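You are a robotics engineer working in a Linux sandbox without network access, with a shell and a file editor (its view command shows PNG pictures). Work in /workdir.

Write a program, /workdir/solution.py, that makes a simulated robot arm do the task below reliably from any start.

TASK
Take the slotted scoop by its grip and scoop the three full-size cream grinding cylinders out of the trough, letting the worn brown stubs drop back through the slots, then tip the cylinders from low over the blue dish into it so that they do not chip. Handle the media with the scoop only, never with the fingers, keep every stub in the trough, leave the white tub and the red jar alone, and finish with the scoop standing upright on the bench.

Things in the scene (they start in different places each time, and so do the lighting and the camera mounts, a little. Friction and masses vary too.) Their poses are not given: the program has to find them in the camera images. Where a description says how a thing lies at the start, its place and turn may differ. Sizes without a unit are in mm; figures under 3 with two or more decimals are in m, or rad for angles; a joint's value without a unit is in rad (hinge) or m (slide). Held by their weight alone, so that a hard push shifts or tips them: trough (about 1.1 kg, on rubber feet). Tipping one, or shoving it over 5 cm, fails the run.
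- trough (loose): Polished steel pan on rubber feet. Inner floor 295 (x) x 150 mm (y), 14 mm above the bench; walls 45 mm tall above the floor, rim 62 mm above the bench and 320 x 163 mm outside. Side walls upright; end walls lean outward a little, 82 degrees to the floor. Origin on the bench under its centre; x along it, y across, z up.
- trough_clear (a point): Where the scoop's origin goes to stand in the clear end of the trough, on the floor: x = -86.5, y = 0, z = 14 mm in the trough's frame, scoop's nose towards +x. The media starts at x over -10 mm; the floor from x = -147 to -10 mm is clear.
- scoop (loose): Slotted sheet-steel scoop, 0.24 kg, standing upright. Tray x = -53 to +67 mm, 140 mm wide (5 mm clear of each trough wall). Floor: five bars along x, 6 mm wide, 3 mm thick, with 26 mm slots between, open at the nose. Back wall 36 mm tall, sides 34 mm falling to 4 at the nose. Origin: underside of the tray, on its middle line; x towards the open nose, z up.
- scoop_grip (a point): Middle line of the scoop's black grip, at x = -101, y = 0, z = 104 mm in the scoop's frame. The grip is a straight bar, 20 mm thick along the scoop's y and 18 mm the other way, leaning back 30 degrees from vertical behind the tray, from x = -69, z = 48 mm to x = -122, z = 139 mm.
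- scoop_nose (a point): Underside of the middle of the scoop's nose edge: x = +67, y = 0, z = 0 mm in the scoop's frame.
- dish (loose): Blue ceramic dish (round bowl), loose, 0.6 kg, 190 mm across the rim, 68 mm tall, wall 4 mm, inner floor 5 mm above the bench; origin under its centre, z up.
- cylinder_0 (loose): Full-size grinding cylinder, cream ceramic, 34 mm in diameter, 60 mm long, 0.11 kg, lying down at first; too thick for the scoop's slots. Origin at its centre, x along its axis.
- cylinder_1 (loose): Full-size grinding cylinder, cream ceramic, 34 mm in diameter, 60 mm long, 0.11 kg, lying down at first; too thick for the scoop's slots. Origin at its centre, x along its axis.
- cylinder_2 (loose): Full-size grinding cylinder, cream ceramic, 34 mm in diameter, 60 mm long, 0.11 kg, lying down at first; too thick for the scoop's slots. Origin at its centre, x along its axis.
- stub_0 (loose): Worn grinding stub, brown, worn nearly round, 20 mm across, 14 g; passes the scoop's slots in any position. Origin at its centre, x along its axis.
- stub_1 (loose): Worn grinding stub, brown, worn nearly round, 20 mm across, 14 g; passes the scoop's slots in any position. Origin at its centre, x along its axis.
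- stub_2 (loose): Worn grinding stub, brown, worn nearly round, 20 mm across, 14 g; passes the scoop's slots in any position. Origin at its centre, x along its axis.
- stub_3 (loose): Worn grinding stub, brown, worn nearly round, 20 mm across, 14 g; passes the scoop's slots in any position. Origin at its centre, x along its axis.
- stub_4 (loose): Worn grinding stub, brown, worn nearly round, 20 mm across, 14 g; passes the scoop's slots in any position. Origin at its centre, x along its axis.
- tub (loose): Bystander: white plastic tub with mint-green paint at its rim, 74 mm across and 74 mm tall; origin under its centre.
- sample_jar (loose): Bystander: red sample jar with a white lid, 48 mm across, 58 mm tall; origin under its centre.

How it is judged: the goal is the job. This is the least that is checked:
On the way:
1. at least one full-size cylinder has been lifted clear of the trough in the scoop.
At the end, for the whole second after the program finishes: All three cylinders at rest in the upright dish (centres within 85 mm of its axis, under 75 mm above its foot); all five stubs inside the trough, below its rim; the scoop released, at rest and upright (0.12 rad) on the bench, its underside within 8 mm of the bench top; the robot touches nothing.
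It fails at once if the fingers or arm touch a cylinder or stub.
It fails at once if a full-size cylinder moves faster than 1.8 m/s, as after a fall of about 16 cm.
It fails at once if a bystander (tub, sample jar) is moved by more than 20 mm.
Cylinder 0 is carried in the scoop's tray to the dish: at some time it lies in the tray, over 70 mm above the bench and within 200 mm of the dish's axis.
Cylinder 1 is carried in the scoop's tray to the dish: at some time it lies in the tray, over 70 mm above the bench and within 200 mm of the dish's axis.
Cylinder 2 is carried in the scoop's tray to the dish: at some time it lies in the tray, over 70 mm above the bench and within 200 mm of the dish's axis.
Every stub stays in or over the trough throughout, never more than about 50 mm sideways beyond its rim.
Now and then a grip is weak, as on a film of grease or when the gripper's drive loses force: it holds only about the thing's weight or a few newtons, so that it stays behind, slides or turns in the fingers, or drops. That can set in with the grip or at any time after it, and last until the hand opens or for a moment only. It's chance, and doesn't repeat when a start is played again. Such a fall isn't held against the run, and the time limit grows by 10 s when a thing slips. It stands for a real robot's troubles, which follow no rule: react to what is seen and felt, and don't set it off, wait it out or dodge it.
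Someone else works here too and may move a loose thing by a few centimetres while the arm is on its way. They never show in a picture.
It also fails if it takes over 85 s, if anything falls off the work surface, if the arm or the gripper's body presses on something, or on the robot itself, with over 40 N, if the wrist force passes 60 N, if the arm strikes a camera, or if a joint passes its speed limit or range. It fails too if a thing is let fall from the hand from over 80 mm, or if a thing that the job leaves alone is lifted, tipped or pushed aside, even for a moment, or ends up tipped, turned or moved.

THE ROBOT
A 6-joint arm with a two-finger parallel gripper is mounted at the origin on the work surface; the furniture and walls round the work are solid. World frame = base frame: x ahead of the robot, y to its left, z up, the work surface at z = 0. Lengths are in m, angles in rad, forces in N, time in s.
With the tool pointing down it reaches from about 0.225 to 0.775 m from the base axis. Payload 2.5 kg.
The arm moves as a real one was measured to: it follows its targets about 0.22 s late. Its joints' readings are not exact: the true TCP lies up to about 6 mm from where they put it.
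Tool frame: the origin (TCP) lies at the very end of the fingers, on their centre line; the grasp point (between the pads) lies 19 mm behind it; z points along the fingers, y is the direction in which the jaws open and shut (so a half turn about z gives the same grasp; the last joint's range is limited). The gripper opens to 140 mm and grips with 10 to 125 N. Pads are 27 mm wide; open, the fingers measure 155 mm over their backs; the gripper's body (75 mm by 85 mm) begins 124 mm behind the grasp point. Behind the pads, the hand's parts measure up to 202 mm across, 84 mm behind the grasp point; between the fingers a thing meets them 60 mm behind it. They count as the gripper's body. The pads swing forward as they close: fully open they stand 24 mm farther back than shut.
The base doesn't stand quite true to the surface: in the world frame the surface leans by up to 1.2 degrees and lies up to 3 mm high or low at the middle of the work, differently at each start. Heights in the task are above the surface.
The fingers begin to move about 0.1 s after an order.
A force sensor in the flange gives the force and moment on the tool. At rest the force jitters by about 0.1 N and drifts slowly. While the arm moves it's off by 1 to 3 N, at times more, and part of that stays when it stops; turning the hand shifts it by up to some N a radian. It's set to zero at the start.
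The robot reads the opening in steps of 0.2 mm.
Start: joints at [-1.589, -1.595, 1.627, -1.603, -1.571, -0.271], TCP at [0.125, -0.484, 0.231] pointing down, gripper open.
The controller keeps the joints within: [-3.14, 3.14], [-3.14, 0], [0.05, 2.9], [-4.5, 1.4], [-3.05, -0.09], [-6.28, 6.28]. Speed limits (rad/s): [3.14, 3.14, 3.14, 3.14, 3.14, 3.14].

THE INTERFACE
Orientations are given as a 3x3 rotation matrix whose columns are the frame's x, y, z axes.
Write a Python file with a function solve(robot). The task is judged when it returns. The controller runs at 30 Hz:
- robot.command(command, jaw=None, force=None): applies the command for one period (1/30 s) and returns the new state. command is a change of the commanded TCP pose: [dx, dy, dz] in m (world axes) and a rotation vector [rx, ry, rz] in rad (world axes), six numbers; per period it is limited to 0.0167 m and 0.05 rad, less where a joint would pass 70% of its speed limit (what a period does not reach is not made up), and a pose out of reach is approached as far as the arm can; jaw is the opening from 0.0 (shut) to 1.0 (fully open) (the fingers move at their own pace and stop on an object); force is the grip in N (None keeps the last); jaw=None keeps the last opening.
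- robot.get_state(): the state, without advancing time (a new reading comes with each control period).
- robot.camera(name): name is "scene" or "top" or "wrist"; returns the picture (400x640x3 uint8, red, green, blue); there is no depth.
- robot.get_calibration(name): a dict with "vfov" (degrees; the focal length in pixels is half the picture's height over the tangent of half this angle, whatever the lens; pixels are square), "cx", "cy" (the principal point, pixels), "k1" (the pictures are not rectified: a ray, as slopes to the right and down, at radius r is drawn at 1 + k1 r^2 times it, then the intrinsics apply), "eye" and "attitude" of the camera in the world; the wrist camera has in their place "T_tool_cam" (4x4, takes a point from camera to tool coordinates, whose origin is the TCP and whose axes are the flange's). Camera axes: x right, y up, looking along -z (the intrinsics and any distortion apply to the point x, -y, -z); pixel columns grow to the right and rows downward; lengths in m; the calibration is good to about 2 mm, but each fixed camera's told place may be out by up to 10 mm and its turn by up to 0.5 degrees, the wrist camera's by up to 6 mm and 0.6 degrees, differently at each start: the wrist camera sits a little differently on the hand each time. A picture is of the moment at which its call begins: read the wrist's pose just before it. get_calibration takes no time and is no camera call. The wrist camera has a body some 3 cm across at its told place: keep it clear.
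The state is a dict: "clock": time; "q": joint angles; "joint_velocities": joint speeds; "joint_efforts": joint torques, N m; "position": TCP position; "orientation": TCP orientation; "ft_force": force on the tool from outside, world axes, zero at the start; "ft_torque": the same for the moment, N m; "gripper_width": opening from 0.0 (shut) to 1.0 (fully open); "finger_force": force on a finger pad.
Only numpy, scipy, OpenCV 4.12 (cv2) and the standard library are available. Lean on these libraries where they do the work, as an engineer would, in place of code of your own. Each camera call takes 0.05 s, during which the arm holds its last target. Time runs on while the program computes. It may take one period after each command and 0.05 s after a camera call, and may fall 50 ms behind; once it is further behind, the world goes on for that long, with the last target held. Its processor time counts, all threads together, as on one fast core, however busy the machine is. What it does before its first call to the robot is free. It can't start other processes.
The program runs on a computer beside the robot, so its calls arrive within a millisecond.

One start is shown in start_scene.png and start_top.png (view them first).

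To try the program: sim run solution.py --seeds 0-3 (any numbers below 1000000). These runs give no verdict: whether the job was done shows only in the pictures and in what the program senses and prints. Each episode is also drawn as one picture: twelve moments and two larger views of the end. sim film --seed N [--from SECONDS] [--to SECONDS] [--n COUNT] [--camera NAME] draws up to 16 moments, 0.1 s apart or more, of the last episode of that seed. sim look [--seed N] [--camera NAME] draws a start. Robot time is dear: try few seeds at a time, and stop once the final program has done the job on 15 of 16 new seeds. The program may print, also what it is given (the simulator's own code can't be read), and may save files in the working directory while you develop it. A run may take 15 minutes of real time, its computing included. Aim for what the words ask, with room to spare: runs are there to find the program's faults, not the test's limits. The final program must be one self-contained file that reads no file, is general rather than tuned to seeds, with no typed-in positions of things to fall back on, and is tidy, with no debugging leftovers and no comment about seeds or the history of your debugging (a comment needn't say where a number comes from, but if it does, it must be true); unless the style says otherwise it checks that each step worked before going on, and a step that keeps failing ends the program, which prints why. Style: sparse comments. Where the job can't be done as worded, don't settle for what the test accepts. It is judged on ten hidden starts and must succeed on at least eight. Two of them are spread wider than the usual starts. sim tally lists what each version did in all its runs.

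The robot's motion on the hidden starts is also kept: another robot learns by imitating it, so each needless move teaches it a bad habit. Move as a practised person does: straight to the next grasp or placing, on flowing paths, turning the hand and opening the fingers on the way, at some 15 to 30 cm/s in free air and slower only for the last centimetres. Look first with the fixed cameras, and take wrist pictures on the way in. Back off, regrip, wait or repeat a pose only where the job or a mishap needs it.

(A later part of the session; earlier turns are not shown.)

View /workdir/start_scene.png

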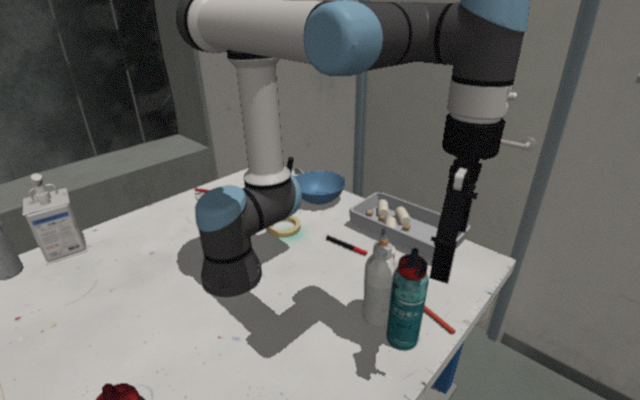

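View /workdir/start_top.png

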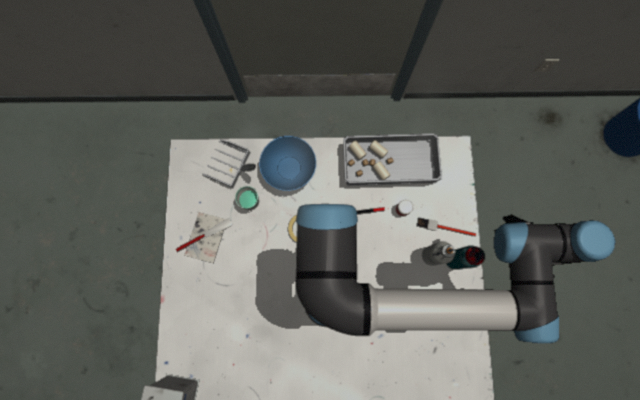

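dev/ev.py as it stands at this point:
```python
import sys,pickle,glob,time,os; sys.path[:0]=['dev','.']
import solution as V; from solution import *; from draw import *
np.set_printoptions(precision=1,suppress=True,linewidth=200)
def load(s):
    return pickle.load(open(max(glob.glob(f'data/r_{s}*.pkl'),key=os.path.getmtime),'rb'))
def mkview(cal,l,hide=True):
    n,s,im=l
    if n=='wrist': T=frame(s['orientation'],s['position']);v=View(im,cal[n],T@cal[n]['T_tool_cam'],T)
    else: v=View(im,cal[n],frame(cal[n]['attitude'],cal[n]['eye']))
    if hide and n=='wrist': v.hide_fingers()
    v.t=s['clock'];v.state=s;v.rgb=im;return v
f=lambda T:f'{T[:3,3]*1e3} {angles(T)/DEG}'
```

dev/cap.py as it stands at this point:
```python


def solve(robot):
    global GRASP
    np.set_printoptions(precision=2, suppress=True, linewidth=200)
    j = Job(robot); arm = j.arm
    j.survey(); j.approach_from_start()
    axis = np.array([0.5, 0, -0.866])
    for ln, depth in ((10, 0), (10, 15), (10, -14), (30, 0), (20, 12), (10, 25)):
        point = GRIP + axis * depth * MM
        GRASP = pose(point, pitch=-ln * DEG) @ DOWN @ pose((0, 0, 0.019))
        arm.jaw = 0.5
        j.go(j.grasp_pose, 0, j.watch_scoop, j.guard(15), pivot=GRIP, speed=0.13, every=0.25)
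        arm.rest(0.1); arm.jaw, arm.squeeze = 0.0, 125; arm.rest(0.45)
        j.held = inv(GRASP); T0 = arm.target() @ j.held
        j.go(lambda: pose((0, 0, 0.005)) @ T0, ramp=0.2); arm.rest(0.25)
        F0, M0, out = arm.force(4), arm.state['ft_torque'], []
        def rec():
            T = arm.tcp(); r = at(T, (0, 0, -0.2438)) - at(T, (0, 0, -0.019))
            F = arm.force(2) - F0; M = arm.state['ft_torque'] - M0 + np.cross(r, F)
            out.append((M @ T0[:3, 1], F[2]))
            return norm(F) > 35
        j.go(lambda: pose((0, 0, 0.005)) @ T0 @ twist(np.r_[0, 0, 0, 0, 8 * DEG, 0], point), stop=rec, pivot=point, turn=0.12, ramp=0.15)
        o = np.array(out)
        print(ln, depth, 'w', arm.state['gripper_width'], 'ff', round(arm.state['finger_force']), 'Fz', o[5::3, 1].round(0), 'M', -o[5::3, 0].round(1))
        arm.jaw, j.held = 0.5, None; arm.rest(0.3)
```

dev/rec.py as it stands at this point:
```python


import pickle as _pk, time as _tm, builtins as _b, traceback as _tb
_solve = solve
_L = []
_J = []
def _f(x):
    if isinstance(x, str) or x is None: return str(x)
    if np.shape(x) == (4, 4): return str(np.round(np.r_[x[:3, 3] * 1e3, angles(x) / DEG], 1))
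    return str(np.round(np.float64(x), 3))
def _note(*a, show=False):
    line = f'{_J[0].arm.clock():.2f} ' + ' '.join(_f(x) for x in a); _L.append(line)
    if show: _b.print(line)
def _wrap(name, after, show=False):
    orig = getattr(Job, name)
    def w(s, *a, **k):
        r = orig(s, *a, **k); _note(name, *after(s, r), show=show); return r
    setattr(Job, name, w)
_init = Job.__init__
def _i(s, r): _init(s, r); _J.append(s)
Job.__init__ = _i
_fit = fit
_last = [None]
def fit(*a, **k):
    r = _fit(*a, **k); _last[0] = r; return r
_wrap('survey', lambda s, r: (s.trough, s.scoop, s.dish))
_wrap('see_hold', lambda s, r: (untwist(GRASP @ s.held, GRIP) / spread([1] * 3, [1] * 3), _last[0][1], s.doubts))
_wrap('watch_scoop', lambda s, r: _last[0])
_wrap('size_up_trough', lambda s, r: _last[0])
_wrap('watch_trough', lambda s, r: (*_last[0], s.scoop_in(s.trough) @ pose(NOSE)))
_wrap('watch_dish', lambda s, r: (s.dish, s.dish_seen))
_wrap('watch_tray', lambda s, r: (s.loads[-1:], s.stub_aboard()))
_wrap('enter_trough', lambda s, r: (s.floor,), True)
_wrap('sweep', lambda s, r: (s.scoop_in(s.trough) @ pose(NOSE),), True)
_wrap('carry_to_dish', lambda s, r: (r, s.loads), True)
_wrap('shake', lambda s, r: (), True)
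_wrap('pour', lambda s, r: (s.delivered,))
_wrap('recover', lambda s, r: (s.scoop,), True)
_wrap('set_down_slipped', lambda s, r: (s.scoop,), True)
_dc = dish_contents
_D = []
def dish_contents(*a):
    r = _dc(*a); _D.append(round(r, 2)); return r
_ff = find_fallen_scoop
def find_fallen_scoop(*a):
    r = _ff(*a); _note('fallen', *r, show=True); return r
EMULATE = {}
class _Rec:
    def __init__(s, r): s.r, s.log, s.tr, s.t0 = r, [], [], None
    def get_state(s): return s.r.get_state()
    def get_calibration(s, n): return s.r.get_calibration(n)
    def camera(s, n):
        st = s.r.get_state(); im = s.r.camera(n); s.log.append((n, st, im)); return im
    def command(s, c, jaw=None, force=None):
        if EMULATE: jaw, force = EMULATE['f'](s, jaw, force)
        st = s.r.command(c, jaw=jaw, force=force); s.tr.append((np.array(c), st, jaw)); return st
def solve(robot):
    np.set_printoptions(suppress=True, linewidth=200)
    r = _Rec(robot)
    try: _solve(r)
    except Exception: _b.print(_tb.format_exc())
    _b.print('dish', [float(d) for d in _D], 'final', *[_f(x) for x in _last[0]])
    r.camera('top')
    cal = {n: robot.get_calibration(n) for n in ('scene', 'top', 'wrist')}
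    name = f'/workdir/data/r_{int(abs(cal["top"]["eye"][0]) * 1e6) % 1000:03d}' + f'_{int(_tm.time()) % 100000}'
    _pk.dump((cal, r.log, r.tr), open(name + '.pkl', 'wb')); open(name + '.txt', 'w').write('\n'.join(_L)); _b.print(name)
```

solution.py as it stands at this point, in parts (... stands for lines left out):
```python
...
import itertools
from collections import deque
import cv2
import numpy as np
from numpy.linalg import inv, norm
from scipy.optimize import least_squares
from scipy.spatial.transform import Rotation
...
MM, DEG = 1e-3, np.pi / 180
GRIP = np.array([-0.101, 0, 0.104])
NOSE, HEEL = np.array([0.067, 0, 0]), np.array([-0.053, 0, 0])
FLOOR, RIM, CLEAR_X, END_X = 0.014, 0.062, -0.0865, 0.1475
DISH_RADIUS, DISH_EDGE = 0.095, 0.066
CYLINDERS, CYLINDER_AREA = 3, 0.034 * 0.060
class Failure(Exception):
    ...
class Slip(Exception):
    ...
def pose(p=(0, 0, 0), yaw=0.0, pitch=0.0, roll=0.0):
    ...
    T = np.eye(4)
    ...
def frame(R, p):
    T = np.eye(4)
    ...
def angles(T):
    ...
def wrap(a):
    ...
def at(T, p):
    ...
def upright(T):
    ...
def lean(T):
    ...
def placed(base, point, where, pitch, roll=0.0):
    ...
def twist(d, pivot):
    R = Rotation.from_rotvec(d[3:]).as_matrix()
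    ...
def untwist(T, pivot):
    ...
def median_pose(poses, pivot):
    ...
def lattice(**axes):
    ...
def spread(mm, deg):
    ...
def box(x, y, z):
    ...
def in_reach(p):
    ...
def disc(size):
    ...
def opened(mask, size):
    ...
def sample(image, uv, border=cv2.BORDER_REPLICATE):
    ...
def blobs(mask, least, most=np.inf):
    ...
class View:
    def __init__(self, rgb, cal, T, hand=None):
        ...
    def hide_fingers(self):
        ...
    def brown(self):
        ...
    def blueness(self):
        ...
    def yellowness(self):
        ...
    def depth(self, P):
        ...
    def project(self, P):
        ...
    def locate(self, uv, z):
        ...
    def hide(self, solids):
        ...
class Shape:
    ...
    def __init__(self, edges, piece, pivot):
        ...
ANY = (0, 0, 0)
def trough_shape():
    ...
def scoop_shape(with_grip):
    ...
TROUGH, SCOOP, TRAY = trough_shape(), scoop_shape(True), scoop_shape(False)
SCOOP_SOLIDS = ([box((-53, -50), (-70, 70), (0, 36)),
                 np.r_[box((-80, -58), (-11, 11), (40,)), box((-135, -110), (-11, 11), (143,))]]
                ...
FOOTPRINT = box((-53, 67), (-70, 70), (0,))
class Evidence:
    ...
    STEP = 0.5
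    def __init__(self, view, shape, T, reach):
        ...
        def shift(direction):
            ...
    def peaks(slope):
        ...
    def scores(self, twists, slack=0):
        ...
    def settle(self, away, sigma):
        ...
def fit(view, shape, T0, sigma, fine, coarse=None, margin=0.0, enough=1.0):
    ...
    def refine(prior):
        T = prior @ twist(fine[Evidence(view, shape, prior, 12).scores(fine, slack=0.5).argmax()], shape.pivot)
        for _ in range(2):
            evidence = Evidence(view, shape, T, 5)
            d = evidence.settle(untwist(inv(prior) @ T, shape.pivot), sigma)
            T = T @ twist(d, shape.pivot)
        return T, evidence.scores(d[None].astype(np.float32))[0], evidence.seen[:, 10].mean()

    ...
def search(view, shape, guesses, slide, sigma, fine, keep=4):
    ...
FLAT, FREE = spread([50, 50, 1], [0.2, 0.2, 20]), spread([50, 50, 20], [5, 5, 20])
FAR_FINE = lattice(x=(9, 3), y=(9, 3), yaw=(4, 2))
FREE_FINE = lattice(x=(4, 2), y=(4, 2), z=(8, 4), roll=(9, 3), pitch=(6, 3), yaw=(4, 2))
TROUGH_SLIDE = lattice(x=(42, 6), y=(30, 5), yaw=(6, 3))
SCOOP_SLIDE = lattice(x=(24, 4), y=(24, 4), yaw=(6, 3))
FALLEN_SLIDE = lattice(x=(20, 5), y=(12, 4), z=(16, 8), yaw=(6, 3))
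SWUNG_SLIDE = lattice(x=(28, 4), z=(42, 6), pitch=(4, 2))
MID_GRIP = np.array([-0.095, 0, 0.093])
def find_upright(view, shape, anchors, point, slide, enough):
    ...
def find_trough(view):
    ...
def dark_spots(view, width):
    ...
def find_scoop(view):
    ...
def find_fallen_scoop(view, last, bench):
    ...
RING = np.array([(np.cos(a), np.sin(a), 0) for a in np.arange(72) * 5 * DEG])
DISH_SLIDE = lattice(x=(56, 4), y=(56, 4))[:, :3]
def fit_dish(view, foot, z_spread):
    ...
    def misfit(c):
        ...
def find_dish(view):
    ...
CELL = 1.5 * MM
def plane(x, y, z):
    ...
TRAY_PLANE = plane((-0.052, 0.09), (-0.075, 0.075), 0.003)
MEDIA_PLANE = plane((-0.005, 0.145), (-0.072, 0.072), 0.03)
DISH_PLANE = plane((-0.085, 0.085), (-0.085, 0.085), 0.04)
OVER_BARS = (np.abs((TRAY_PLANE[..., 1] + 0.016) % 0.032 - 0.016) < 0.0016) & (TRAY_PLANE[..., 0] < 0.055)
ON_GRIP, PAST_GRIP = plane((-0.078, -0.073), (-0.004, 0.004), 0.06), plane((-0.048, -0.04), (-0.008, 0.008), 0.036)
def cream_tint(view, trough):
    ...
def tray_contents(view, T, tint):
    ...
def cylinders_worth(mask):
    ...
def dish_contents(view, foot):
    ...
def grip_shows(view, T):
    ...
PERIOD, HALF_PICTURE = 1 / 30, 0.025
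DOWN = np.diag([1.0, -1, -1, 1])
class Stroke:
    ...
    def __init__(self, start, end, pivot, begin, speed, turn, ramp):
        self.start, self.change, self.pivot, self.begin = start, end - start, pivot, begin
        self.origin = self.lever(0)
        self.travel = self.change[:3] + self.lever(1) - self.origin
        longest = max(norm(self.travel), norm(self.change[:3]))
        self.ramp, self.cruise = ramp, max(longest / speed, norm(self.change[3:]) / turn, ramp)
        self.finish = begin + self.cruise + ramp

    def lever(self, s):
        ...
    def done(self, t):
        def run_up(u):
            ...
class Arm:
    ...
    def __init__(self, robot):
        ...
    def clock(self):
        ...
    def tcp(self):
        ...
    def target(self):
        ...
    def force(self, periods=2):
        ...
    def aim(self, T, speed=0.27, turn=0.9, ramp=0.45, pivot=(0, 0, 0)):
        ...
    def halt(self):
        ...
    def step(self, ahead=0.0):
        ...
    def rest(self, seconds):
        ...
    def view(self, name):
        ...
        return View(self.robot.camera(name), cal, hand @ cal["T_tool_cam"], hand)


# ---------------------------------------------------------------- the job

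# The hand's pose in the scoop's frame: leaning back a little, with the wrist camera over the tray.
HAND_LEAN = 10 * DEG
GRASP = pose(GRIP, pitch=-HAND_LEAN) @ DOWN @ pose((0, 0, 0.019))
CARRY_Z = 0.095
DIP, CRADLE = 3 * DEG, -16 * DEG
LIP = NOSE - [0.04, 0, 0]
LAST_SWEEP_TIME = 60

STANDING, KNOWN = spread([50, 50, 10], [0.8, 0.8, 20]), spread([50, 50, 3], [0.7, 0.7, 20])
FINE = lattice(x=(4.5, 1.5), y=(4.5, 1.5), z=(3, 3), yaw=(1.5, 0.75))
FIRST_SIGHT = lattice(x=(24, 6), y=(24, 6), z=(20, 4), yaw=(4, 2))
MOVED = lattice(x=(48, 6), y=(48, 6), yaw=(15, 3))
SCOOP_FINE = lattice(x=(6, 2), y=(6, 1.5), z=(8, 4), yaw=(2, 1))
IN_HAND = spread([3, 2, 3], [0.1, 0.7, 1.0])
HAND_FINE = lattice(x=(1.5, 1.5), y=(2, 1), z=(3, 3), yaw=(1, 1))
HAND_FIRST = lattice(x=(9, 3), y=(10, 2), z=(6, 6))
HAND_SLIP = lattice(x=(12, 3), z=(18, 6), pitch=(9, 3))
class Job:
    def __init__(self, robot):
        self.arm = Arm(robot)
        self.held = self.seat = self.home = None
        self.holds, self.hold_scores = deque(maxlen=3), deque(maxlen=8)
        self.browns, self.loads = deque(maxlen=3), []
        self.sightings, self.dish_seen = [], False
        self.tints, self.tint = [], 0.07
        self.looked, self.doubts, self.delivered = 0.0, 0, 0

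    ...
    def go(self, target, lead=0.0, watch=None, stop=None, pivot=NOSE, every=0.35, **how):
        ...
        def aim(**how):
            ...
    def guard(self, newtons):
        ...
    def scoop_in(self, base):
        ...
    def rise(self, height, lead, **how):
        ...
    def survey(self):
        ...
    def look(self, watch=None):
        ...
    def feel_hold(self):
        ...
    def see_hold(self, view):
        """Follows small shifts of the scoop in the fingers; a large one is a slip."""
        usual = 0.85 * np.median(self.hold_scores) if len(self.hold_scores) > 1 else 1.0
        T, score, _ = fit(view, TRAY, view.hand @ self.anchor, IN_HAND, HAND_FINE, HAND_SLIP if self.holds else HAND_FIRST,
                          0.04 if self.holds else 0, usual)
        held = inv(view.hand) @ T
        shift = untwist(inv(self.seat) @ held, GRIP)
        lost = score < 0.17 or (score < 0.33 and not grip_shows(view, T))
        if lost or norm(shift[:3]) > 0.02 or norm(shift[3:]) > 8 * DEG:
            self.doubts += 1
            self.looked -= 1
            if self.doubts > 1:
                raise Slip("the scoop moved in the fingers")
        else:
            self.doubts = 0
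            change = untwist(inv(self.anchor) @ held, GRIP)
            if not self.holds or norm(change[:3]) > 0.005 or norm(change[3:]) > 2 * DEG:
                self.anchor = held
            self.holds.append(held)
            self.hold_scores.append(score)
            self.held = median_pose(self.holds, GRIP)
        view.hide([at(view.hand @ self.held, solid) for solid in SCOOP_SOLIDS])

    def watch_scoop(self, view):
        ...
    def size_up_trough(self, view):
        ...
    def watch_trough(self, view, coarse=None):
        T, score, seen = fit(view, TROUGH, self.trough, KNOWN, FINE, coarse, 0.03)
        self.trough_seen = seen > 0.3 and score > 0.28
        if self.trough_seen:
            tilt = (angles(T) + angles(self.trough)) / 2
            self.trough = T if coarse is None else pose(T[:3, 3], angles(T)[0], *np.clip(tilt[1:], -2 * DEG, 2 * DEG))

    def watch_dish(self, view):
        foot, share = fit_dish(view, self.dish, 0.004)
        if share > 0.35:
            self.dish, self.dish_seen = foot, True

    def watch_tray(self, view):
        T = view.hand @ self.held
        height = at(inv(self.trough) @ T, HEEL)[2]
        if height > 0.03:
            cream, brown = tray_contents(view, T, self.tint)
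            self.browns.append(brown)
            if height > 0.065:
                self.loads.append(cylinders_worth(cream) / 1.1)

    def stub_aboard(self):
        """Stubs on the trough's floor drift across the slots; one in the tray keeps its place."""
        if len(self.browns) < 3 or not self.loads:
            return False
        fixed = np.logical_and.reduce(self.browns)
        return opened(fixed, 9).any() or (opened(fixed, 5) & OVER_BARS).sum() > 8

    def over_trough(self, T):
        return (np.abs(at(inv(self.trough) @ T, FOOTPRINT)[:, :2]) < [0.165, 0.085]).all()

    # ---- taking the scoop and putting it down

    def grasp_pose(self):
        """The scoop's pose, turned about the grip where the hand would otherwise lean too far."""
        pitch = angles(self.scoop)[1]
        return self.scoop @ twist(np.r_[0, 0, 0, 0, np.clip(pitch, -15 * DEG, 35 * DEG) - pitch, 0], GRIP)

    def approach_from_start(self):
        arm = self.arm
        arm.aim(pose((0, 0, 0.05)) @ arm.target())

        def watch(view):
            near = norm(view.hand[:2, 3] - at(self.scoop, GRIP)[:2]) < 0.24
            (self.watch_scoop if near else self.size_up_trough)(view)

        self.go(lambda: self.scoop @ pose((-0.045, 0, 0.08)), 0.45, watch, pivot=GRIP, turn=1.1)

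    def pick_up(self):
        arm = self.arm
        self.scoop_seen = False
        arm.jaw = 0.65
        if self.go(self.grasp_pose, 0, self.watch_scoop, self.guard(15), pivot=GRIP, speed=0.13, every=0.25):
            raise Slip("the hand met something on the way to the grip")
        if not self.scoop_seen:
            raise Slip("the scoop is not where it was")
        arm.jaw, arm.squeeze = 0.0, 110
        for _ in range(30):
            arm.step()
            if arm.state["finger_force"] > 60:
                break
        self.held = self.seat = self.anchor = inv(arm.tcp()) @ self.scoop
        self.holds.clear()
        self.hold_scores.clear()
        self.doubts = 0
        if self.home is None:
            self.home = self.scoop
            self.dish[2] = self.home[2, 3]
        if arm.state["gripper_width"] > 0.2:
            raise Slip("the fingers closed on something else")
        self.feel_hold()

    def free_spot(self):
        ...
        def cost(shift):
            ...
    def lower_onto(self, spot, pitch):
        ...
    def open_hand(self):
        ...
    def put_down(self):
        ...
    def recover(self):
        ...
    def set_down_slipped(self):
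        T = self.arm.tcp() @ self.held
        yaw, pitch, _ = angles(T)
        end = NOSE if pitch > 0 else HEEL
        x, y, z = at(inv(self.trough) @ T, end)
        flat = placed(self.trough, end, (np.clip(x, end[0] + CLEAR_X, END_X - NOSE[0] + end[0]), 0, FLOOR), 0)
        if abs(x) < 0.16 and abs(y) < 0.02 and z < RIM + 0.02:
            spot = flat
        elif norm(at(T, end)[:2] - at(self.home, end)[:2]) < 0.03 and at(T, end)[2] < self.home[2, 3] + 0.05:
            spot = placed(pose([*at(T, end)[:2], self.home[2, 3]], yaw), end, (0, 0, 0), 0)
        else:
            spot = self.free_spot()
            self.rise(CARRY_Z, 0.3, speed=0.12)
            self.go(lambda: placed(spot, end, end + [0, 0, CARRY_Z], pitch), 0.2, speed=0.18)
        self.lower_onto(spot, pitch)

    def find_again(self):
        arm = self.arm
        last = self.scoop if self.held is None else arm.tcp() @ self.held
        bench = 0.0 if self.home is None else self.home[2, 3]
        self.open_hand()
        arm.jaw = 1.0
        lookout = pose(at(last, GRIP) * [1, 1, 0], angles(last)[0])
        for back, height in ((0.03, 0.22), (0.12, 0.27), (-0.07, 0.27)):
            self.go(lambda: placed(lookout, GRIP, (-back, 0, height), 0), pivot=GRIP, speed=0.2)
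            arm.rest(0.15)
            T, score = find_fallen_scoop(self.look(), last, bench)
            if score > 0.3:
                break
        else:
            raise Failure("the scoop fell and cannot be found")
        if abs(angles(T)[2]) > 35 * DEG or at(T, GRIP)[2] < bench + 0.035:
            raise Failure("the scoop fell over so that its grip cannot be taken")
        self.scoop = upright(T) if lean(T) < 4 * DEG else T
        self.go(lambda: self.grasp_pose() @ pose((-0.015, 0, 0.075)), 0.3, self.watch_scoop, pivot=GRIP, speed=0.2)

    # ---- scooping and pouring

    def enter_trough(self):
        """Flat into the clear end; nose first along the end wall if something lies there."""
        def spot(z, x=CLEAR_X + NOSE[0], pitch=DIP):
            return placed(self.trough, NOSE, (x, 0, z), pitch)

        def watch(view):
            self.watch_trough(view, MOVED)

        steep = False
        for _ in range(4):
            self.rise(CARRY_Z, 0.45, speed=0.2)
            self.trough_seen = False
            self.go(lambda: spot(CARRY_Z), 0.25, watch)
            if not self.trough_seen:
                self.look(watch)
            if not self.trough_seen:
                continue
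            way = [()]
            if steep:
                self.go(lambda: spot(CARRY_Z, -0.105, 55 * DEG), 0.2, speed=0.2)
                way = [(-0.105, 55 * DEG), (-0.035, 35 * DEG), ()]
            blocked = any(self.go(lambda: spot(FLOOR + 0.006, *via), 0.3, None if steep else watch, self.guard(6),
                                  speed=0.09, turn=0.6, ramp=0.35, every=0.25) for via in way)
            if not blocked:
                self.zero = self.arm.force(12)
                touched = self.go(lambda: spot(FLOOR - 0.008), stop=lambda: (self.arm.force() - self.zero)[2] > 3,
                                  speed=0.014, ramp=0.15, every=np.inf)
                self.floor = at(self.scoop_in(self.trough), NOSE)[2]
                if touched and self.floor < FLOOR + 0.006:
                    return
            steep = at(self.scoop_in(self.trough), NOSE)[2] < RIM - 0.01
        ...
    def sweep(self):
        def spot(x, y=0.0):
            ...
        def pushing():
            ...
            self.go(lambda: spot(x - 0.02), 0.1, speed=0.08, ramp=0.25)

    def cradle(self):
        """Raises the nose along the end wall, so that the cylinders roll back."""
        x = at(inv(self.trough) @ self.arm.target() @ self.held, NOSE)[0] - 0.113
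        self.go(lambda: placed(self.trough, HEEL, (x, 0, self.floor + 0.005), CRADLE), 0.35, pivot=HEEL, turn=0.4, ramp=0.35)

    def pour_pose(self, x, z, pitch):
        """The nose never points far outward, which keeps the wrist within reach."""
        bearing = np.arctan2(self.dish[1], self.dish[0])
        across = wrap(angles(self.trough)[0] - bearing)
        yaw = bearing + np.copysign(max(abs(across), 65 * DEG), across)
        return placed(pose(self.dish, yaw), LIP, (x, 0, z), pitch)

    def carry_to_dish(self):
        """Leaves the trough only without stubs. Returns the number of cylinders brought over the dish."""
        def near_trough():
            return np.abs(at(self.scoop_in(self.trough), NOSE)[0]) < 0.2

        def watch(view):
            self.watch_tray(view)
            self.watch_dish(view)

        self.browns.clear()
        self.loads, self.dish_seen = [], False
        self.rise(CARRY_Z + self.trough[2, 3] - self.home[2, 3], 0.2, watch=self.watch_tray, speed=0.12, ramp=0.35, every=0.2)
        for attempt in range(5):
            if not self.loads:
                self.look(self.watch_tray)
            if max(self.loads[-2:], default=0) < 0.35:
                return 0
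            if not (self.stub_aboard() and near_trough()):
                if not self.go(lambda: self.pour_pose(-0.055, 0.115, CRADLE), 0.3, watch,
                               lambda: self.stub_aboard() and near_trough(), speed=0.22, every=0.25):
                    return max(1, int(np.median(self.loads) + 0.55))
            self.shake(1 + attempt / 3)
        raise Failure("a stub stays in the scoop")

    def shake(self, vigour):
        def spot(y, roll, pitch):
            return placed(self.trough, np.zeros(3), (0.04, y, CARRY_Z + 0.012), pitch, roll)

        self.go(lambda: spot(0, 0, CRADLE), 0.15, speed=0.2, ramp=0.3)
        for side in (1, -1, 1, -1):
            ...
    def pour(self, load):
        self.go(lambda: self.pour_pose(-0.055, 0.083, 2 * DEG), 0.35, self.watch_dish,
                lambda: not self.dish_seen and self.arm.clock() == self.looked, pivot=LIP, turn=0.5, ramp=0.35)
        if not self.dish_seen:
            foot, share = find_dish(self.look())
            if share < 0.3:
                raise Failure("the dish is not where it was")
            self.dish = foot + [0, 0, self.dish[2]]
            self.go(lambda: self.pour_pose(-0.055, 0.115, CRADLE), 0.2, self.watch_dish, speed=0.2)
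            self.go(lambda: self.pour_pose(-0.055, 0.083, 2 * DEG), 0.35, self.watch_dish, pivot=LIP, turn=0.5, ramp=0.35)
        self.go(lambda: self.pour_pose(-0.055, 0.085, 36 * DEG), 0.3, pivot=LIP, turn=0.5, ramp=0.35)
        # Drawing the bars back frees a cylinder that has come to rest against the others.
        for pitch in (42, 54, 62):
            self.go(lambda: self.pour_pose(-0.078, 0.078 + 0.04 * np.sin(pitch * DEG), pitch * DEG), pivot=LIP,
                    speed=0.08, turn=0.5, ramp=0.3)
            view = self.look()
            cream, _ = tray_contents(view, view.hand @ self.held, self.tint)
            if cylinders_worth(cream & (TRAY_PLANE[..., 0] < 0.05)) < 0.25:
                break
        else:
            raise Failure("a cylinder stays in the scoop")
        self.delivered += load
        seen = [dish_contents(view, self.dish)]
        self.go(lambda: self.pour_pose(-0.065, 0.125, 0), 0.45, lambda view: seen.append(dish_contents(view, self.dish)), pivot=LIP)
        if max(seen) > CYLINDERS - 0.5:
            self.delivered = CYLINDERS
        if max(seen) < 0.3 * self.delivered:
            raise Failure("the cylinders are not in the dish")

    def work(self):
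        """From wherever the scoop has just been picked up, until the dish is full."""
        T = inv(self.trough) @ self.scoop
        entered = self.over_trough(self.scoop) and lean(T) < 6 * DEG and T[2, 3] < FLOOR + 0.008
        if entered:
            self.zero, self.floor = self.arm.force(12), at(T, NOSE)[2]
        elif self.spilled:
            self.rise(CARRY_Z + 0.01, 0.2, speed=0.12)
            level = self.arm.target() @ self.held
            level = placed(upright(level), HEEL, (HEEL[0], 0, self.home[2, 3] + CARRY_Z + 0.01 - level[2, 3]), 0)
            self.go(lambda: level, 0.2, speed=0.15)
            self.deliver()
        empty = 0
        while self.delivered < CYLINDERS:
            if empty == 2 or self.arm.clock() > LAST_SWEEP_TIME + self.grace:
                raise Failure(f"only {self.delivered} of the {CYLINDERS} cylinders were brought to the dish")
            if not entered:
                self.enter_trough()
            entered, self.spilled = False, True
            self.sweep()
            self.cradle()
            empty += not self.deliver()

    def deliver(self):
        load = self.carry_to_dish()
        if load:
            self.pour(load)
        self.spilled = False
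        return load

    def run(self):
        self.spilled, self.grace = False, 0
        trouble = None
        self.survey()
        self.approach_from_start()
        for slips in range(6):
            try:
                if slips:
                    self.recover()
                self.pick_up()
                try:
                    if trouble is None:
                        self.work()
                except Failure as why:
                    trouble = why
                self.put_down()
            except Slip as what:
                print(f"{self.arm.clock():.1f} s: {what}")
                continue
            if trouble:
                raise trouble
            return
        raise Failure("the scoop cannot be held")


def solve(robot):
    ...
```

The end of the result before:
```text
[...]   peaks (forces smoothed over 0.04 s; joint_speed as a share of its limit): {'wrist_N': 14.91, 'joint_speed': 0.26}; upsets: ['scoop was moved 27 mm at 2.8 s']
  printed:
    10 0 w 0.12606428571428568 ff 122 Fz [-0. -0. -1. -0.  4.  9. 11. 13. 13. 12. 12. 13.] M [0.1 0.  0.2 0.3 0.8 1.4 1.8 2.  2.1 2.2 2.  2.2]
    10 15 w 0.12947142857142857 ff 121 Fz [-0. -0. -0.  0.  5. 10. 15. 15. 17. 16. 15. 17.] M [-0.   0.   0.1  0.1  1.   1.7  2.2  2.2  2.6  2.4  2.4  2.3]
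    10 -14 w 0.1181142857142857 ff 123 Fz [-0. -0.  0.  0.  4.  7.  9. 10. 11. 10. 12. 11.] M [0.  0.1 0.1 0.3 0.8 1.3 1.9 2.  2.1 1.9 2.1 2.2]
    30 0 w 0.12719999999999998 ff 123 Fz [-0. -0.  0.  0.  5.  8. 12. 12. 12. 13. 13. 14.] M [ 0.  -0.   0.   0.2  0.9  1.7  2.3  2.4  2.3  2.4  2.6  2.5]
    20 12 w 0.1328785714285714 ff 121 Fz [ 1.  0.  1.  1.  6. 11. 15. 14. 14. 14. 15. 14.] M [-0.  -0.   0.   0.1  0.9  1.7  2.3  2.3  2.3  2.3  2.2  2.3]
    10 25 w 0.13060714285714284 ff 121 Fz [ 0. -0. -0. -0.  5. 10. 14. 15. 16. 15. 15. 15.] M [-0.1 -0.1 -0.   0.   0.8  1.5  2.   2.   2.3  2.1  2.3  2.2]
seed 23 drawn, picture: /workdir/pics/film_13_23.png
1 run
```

```bash
cd /workdir; python3 - <<'E'
s=open('solution.py').read()
def rep(a,b):
    global s
    assert s.count(a)==1,(s.count(a),a)
    s=s.replace(a,b)
def block(a,b,new):
    global s
    i=s.index(a); j=s.index(b,i); s=s[:i]+new+s[j:]
rep('''        T = prior @ twist(fine[Evidence(view, shape, prior, 12).scores(fine, slack=0.5).argmax()], shape.pivot)
''','''        scores = Evidence(view, shape, prior, 12).scores(fine, slack=0.5) - 3 * norm(fine[:, :3], axis=1)
        T = prior @ twist(fine[scores.argmax()], shape.pivot)
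''')
rep('''        self.ramp, self.cruise = ramp, max(longest / speed, norm(self.change[3:]) / turn, ramp)
        self.finish = begin + self.cruise + ramp
''','''        angle = norm(self.change[3:])
        self.ramp = min(ramp, 0.12 + np.sqrt(2 * longest + 0.5 * angle))
        self.cruise = max(longest / speed, angle / turn, self.ramp)
        self.finish = begin + self.cruise + self.ramp
''')
rep("GRASP = pose(GRIP, pitch=-HAND_LEAN) @ DOWN @ pose((0, 0, 0.019))","GRASP = pose(GRIP, pitch=-HAND_LEAN) @ DOWN @ pose((0, 0, 0.024))")
rep("DIP, CRADLE = 3 * DEG, -16 * DEG","DIP, CRADLE = 3 * DEG, -20 * DEG")
rep("arm.jaw, arm.squeeze = 0.0, 110","arm.jaw, arm.squeeze = 0.0, 125")
rep("norm(shift[:3]) > 0.02 or norm(shift[3:]) > 8 * DEG","norm(shift[:3]) > 0.025 or norm(shift[3:]) > 15 * DEG")
rep("T, score, seen = fit(view, TROUGH, self.trough, KNOWN, FINE, coarse, 0.03)","T, score, seen = fit(view, TROUGH, self.trough, KNOWN, FINE, coarse, 0.07)")
rep('''        self.scoop_seen = False
        arm.jaw = 0.65
        if self.go(self.grasp_pose, 0, self.watch_scoop, self.guard(15), pivot=GRIP, speed=0.13, every=0.25):''','''        arm.jaw = 0.65
        speed = 0.13 if lean(self.scoop) < 5 * DEG else 0.04
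        if self.go(self.grasp_pose, 0, self.watch_scoop, self.guard(10), pivot=GRIP, speed=speed, every=0.25):''')
rep("self.sightings, self.dish_seen = [], False\n","self.sightings = []\n        self.scoop_seen = self.trough_seen = self.dish_seen = False\n")
rep("abs(angles(T)[2]) > 35 * DEG or at(T, GRIP)[2] < bench + 0.035","abs(angles(T)[2]) > 35 * DEG or angles(T)[1] < -42 * DEG")
block('    def watch_tray','    def over_trough','''    def watch_tray(self, view):
        T = view.hand @ self.held
        cream, brown = tray_contents(view, T, self.tint)
        across_tips = cream[np.searchsorted(TRAY_PLANE[:, 0, 0], 0.07)]
        self.perched = opened(across_tips[None], 31).any()
        if at(inv(self.trough) @ T, HEEL)[2] > 0.05:
            self.loads.append(cylinders_worth(cream) / 1.1)
            if not self.browns or norm(T[:3, 3] - self.browns[-1][0]) > 0.012:
                self.browns.append((T[:3, 3], brown))

    def stub_aboard(self):
        """Stubs on the trough's floor drift along the slots; one in the tray keeps its place, or hides a bar."""
        if len(self.browns) < 2:
            return False
        masks = [mask for _, mask in self.browns]
        if (opened(masks[-1] & masks[-2], 7) & OVER_BARS).sum() > 12:
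            return True
        fixed = opened(np.logical_and.reduce(masks), 7)
        count, labels = cv2.connectedComponents(fixed)
        for blob in (labels == i for i in range(1, count if len(masks) == 3 else 1)):
            near = cv2.dilate(blob.astype(np.uint8), disc(9)) > 0
            if blob.sum() > 0.6 * (np.logical_or.reduce(masks) & near).sum():
                return True
        return False

''')
rep("self.browns, self.loads = deque(maxlen=3), []\n","self.browns, self.loads, self.perched = deque(maxlen=3), [], False\n")
rep('''        def watch(view):
            self.watch_trough(view, MOVED)

        steep = False
''','''        def watch(view):
            self.watch_trough(view, MOVED if at(self.scoop_in(self.trough), NOSE)[2] > 0.08 else None)

        if abs(angles(GRASP @ self.held)[1]) > 8 * DEG:
            raise Slip("the scoop sits askew in the fingers")
        steep = False
''')
block('''            if not blocked:
                self.zero''','''            steep = at''','''            if not blocked:
                self.zero = self.arm.force(12)
                if self.touch_floor(CLEAR_X + NOSE[0]):
                    return
''')
block('    def sweep','    def pour_pose','''    def touch_floor(self, x):
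        def felt():
            return self.arm.force() - self.zero

        touched = self.go(lambda: placed(self.trough, NOSE, (x, 0, FLOOR - 0.009), DIP), stop=lambda: norm(felt()) > 3.5,
                          speed=0.014, ramp=0.15, every=np.inf)
        self.floor = at(self.scoop_in(self.trough), NOSE)[2]
        return touched and self.floor < FLOOR + 0.003 and felt()[2] > norm(felt()[:2])

    def sweep(self):
        """Slides the nose along the floor, pressing lightly, up to the end wall."""
        start, touch = self.trough[:3, 3], self.floor

        def spot(x, y=0.0):
            return placed(self.trough, NOSE, (x, y, self.floor), DIP)

        def push(periods):
            return (self.zero - self.arm.force(periods)) @ self.trough[:3, 0]

        def shoved():
            return (self.trough[:3, 3] - start) @ self.trough[:3, 0]

        def watch(view):
            self.watch_trough(view)
            press = (self.arm.force(6) - self.zero)[2]
            self.floor = np.clip(self.floor + 0.00012 * (press - 3), touch - 0.002, touch + 0.004)

        for attempt, y in enumerate((0, 0.003, -0.003, 0)):
            jammed = self.go(lambda: spot(END_X - 0.001, y), 0, watch, lambda: push(3) > 7.5 or shoved() > 0.012 + 0.005 * attempt,
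                             speed=0.07 if attempt == 0 else 0.04)
            x = at(self.scoop_in(self.trough), NOSE)[0]
            if not jammed or x > END_X - 0.008 or shoved() > 0.025:
                return
            self.go(lambda: spot(x - 0.015), 0.1, speed=0.08, ramp=0.25)

    def cradle(self):
        """Raises the nose along the end wall so that the cylinders roll back, then draws it away from the
        wall, so that one left on the tips can only fall back into the trough."""
        x = at(inv(self.trough) @ self.arm.target() @ self.held, NOSE)[0] - 0.116

        def tilt(back, z, pitch, lead, y=0.0, turn=0.4):
            self.go(lambda: placed(self.trough, HEEL, (x - back, y, self.floor + z), pitch), lead, self.watch_tray,
                    pivot=HEEL, speed=0.08, turn=turn, ramp=0.35, every=0.25)

        self.perched = False
        tilt(0, 0.008, -13 * DEG, 0.3)
        tilt(0.018, 0.016, CRADLE, 0.15)
        for _ in range(3):
            self.look(self.watch_tray)
            if not self.perched:
                return
            tilt(0.03, 0.008, -32 * DEG, 0.1, 0.003, 0.6)
            tilt(0.02, 0.008, -32 * DEG, 0.05, -0.003)
            tilt(0.03, 0.012, CRADLE, 0, 0, 0.6)

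''')
block('    def carry_to_dish','    def shake','''    def carry_to_dish(self):
        """Leaves the trough only without stubs. Returns the number of cylinders brought over the dish."""
        def load():
            return np.median(self.loads[-5:])

        def stub():
            return abs(at(self.scoop_in(self.trough), NOSE)[0]) < 0.22 and self.stub_aboard()

        def watch(view):
            self.watch_tray(view)
            self.watch_dish(view)

        self.browns.clear()
        self.loads, self.dish_seen = [], False
        self.rise(CARRY_Z + self.trough[2, 3] - self.home[2, 3], 0.25, watch=self.watch_tray, speed=0.12, ramp=0.35, every=0.2)
        for attempt in range(5):
            if not stub():
                self.go(lambda: self.pour_pose(-0.055, 0.112, CRADLE), 0.3, watch,
                        lambda: stub() or (len(self.loads) > 2 and max(self.loads[-2:]) < 0.35), speed=0.22, every=0.25)
            if not stub():
                return int(load() + 0.55) if max(self.loads[-2:], default=0) >= 0.35 else 0
            self.shake(1 + attempt / 3)
        raise Failure("a stub stays in the scoop")

''')
rep("self.pour_pose(-0.055, 0.115, CRADLE), 0.2","self.pour_pose(-0.055, 0.112, CRADLE), 0.2")
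rep('''        self.lower_onto(spot, pitch)

    def find_again''','''        if abs(pitch) < 2 * DEG and norm(T[:3, 3] - spot[:3, 3]) < 0.005:
            self.scoop = T
            self.open_hand()
        else:
            self.lower_onto(spot, pitch)

    def find_again''')
rep("LAST_SWEEP_TIME + self.grace","LAST_SWEEP_TIME")
rep("        self.spilled, self.grace = False, 0\n","        self.spilled = False\n")
open('solution.py','w').write(s)
r=open('dev/rec.py').read()
r=r.replace("""    except Exception: _b.print(_tb.format_exc())
""","""    except BaseException: _b.print(_tb.format_exc()[-400:])
""").replace("    r.camera('top')\n    cal = {n: robot.get_calibration(n) for n in ('scene', 'top', 'wrist')}\n","    try: r.camera('top')\n    except BaseException: pass\n").replace("    r = _Rec(robot)\n","    r = _Rec(robot)\n    cal = {n: robot.get_calibration(n) for n in ('scene', 'top', 'wrist')}\n    _F.append(open(f'/workdir/data/live_{int(abs(cal[\"top\"][\"eye\"][0]) * 1e6) % 1000:03d}.txt', 'w', buffering=1))\n")
r=r.replace("_L.append(line)\n","_L.append(line); _F[0].write(line + ' F' + str(_J[0].arm.force().round(1)) + '\\n')\n").replace("_J = []\n","_J = []\n_F = []\n")
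r=r.replace("(s.loads[-1:], s.stub_aboard())","(s.loads[-1:], s.stub_aboard(), s.perched)").replace("_wrap('shake'","_wrap('cradle', lambda s, r: (), True)\n_wrap('shake'")
open('dev/rec.py','w').write(r)
E
cat > dev/t13.py <<'E'
from ev import *
for s,t0,t1 in (('600',11.3,16),('150',18,21),('s8',13.7,16.5),('s14',13.2,15.8),('s20',11.6,14.2),('s2_',15.4,18.4)):
  for paste in (None,(-.04,-.048),(-.038,.0),(.0,.017)):
    cal,log,tr=load(s);o=[]
    class R:
        def get_state(s): return tr[0][1]
    j=Job(R());j.held=j.seat=j.anchor=inv(GRASP)@pose((0,0,-.005));j.trough=j.trough_guess=find_trough(mkview(cal,log[0]))[0];[j.size_up_trough(mkview(cal,l)) for l in log[1:6]]
    for l in log[1:]:
        if l[0]!='wrist' or not t0<l[1]['clock']<t1: continue
        v=mkview(cal,l,False);j.see_hold(v)
        if paste:
            uv=v.project(at(v.hand@j.held,(*paste,.01))).round().astype(int)
            for c,val in zip((v.r,v.g,v.b),(.55,.4,.25)): cv2.circle(c,tuple(uv),9,val,-1)
        j.watch_tray(v);n=at(inv(j.trough)@v.hand@j.held,NOSE)
        o.append('%.1f(%d,%d)%s%s'%(v.t,n[0]*1e3,n[2]*1e3,'S' if j.stub_aboard() else '','P' if j.perched else ''))
    print(s,paste,' '.join(o) if not paste else [x for x in o if 'S' in x][:1])
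E
python3 dev/t13.py
```

```text
600 None 11.7(139,10) 12.1(141,26) 12.4(142,38) 12.6(142,62) 12.9(141,87) 12.9(140,96) 13.4(127,120) 14.2(101,115) 14.4(101,116) 14.6(106,120) 14.8(117,127) 15.1(127,132) 15.4(160,132) 15.7(224,131)
600 (-0.04, -0.048) ['14.2(101,115)S']
600 (-0.038, 0.0) ['13.4(127,120)S']
600 (0.0, 0.017) ['14.2(101,115)S']
150 None 18.2(140,11) 18.6(141,26) 18.9(142,37) 19.1(142,56) 19.4(142,85) 19.5(142,99) 19.8(145,122) 20.1(181,126) 20.4(244,126) 20.8(311,126)
150 (-0.04, -0.048) ['19.8(145,122)S']
150 (-0.038, 0.0) ['19.5(142,99)S']
150 (0.0, 0.017) ['19.8(145,122)S']
s8 None 13.7(142,13) 14.2(145,18) 14.6(145,36) 15.0(143,60) 15.4(143,105) 15.8(175,101) 16.2(264,98)
s8 (-0.04, -0.048) ['16.2(264,98)S']
s8 (-0.038, 0.0) ['15.8(175,101)S']
s8 (0.0, 0.017) ['16.2(264,98)S']
s14 None 13.6(146,16) 14.0(146,34) 14.4(144,61) 14.9(144,106) 15.3(185,120) 15.7(273,118)
s14 (-0.04, -0.048) ['15.7(273,118)S']
s14 (-0.038, 0.0) ['15.3(185,120)S']
s14 (0.0, 0.017) ['15.7(273,118)S']
s20 None 12.0(144,13) 12.4(145,31) 12.8(144,56) 13.2(144,101) 13.7(179,118) 14.1(267,117)
s20 (-0.04, -0.048) ['14.1(267,117)S']
s20 (-0.038, 0.0) ['13.7(179,118)S']
s20 (0.0, 0.017) ['14.1(267,117)S']
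s2_ None 15.8(146,12) 16.2(146,23) 16.5(143,38) 16.9(143,53) 17.2(142,86) 17.6(145,116) 18.0(184,121) 18.4(258,120)
s2_ (-0.04, -0.048) ['18.0(184,121)S']
s2_ (-0.038, 0.0) ['17.6(145,116)S']
s2_ (0.0, 0.017) ['18.0(184,121)S']
```

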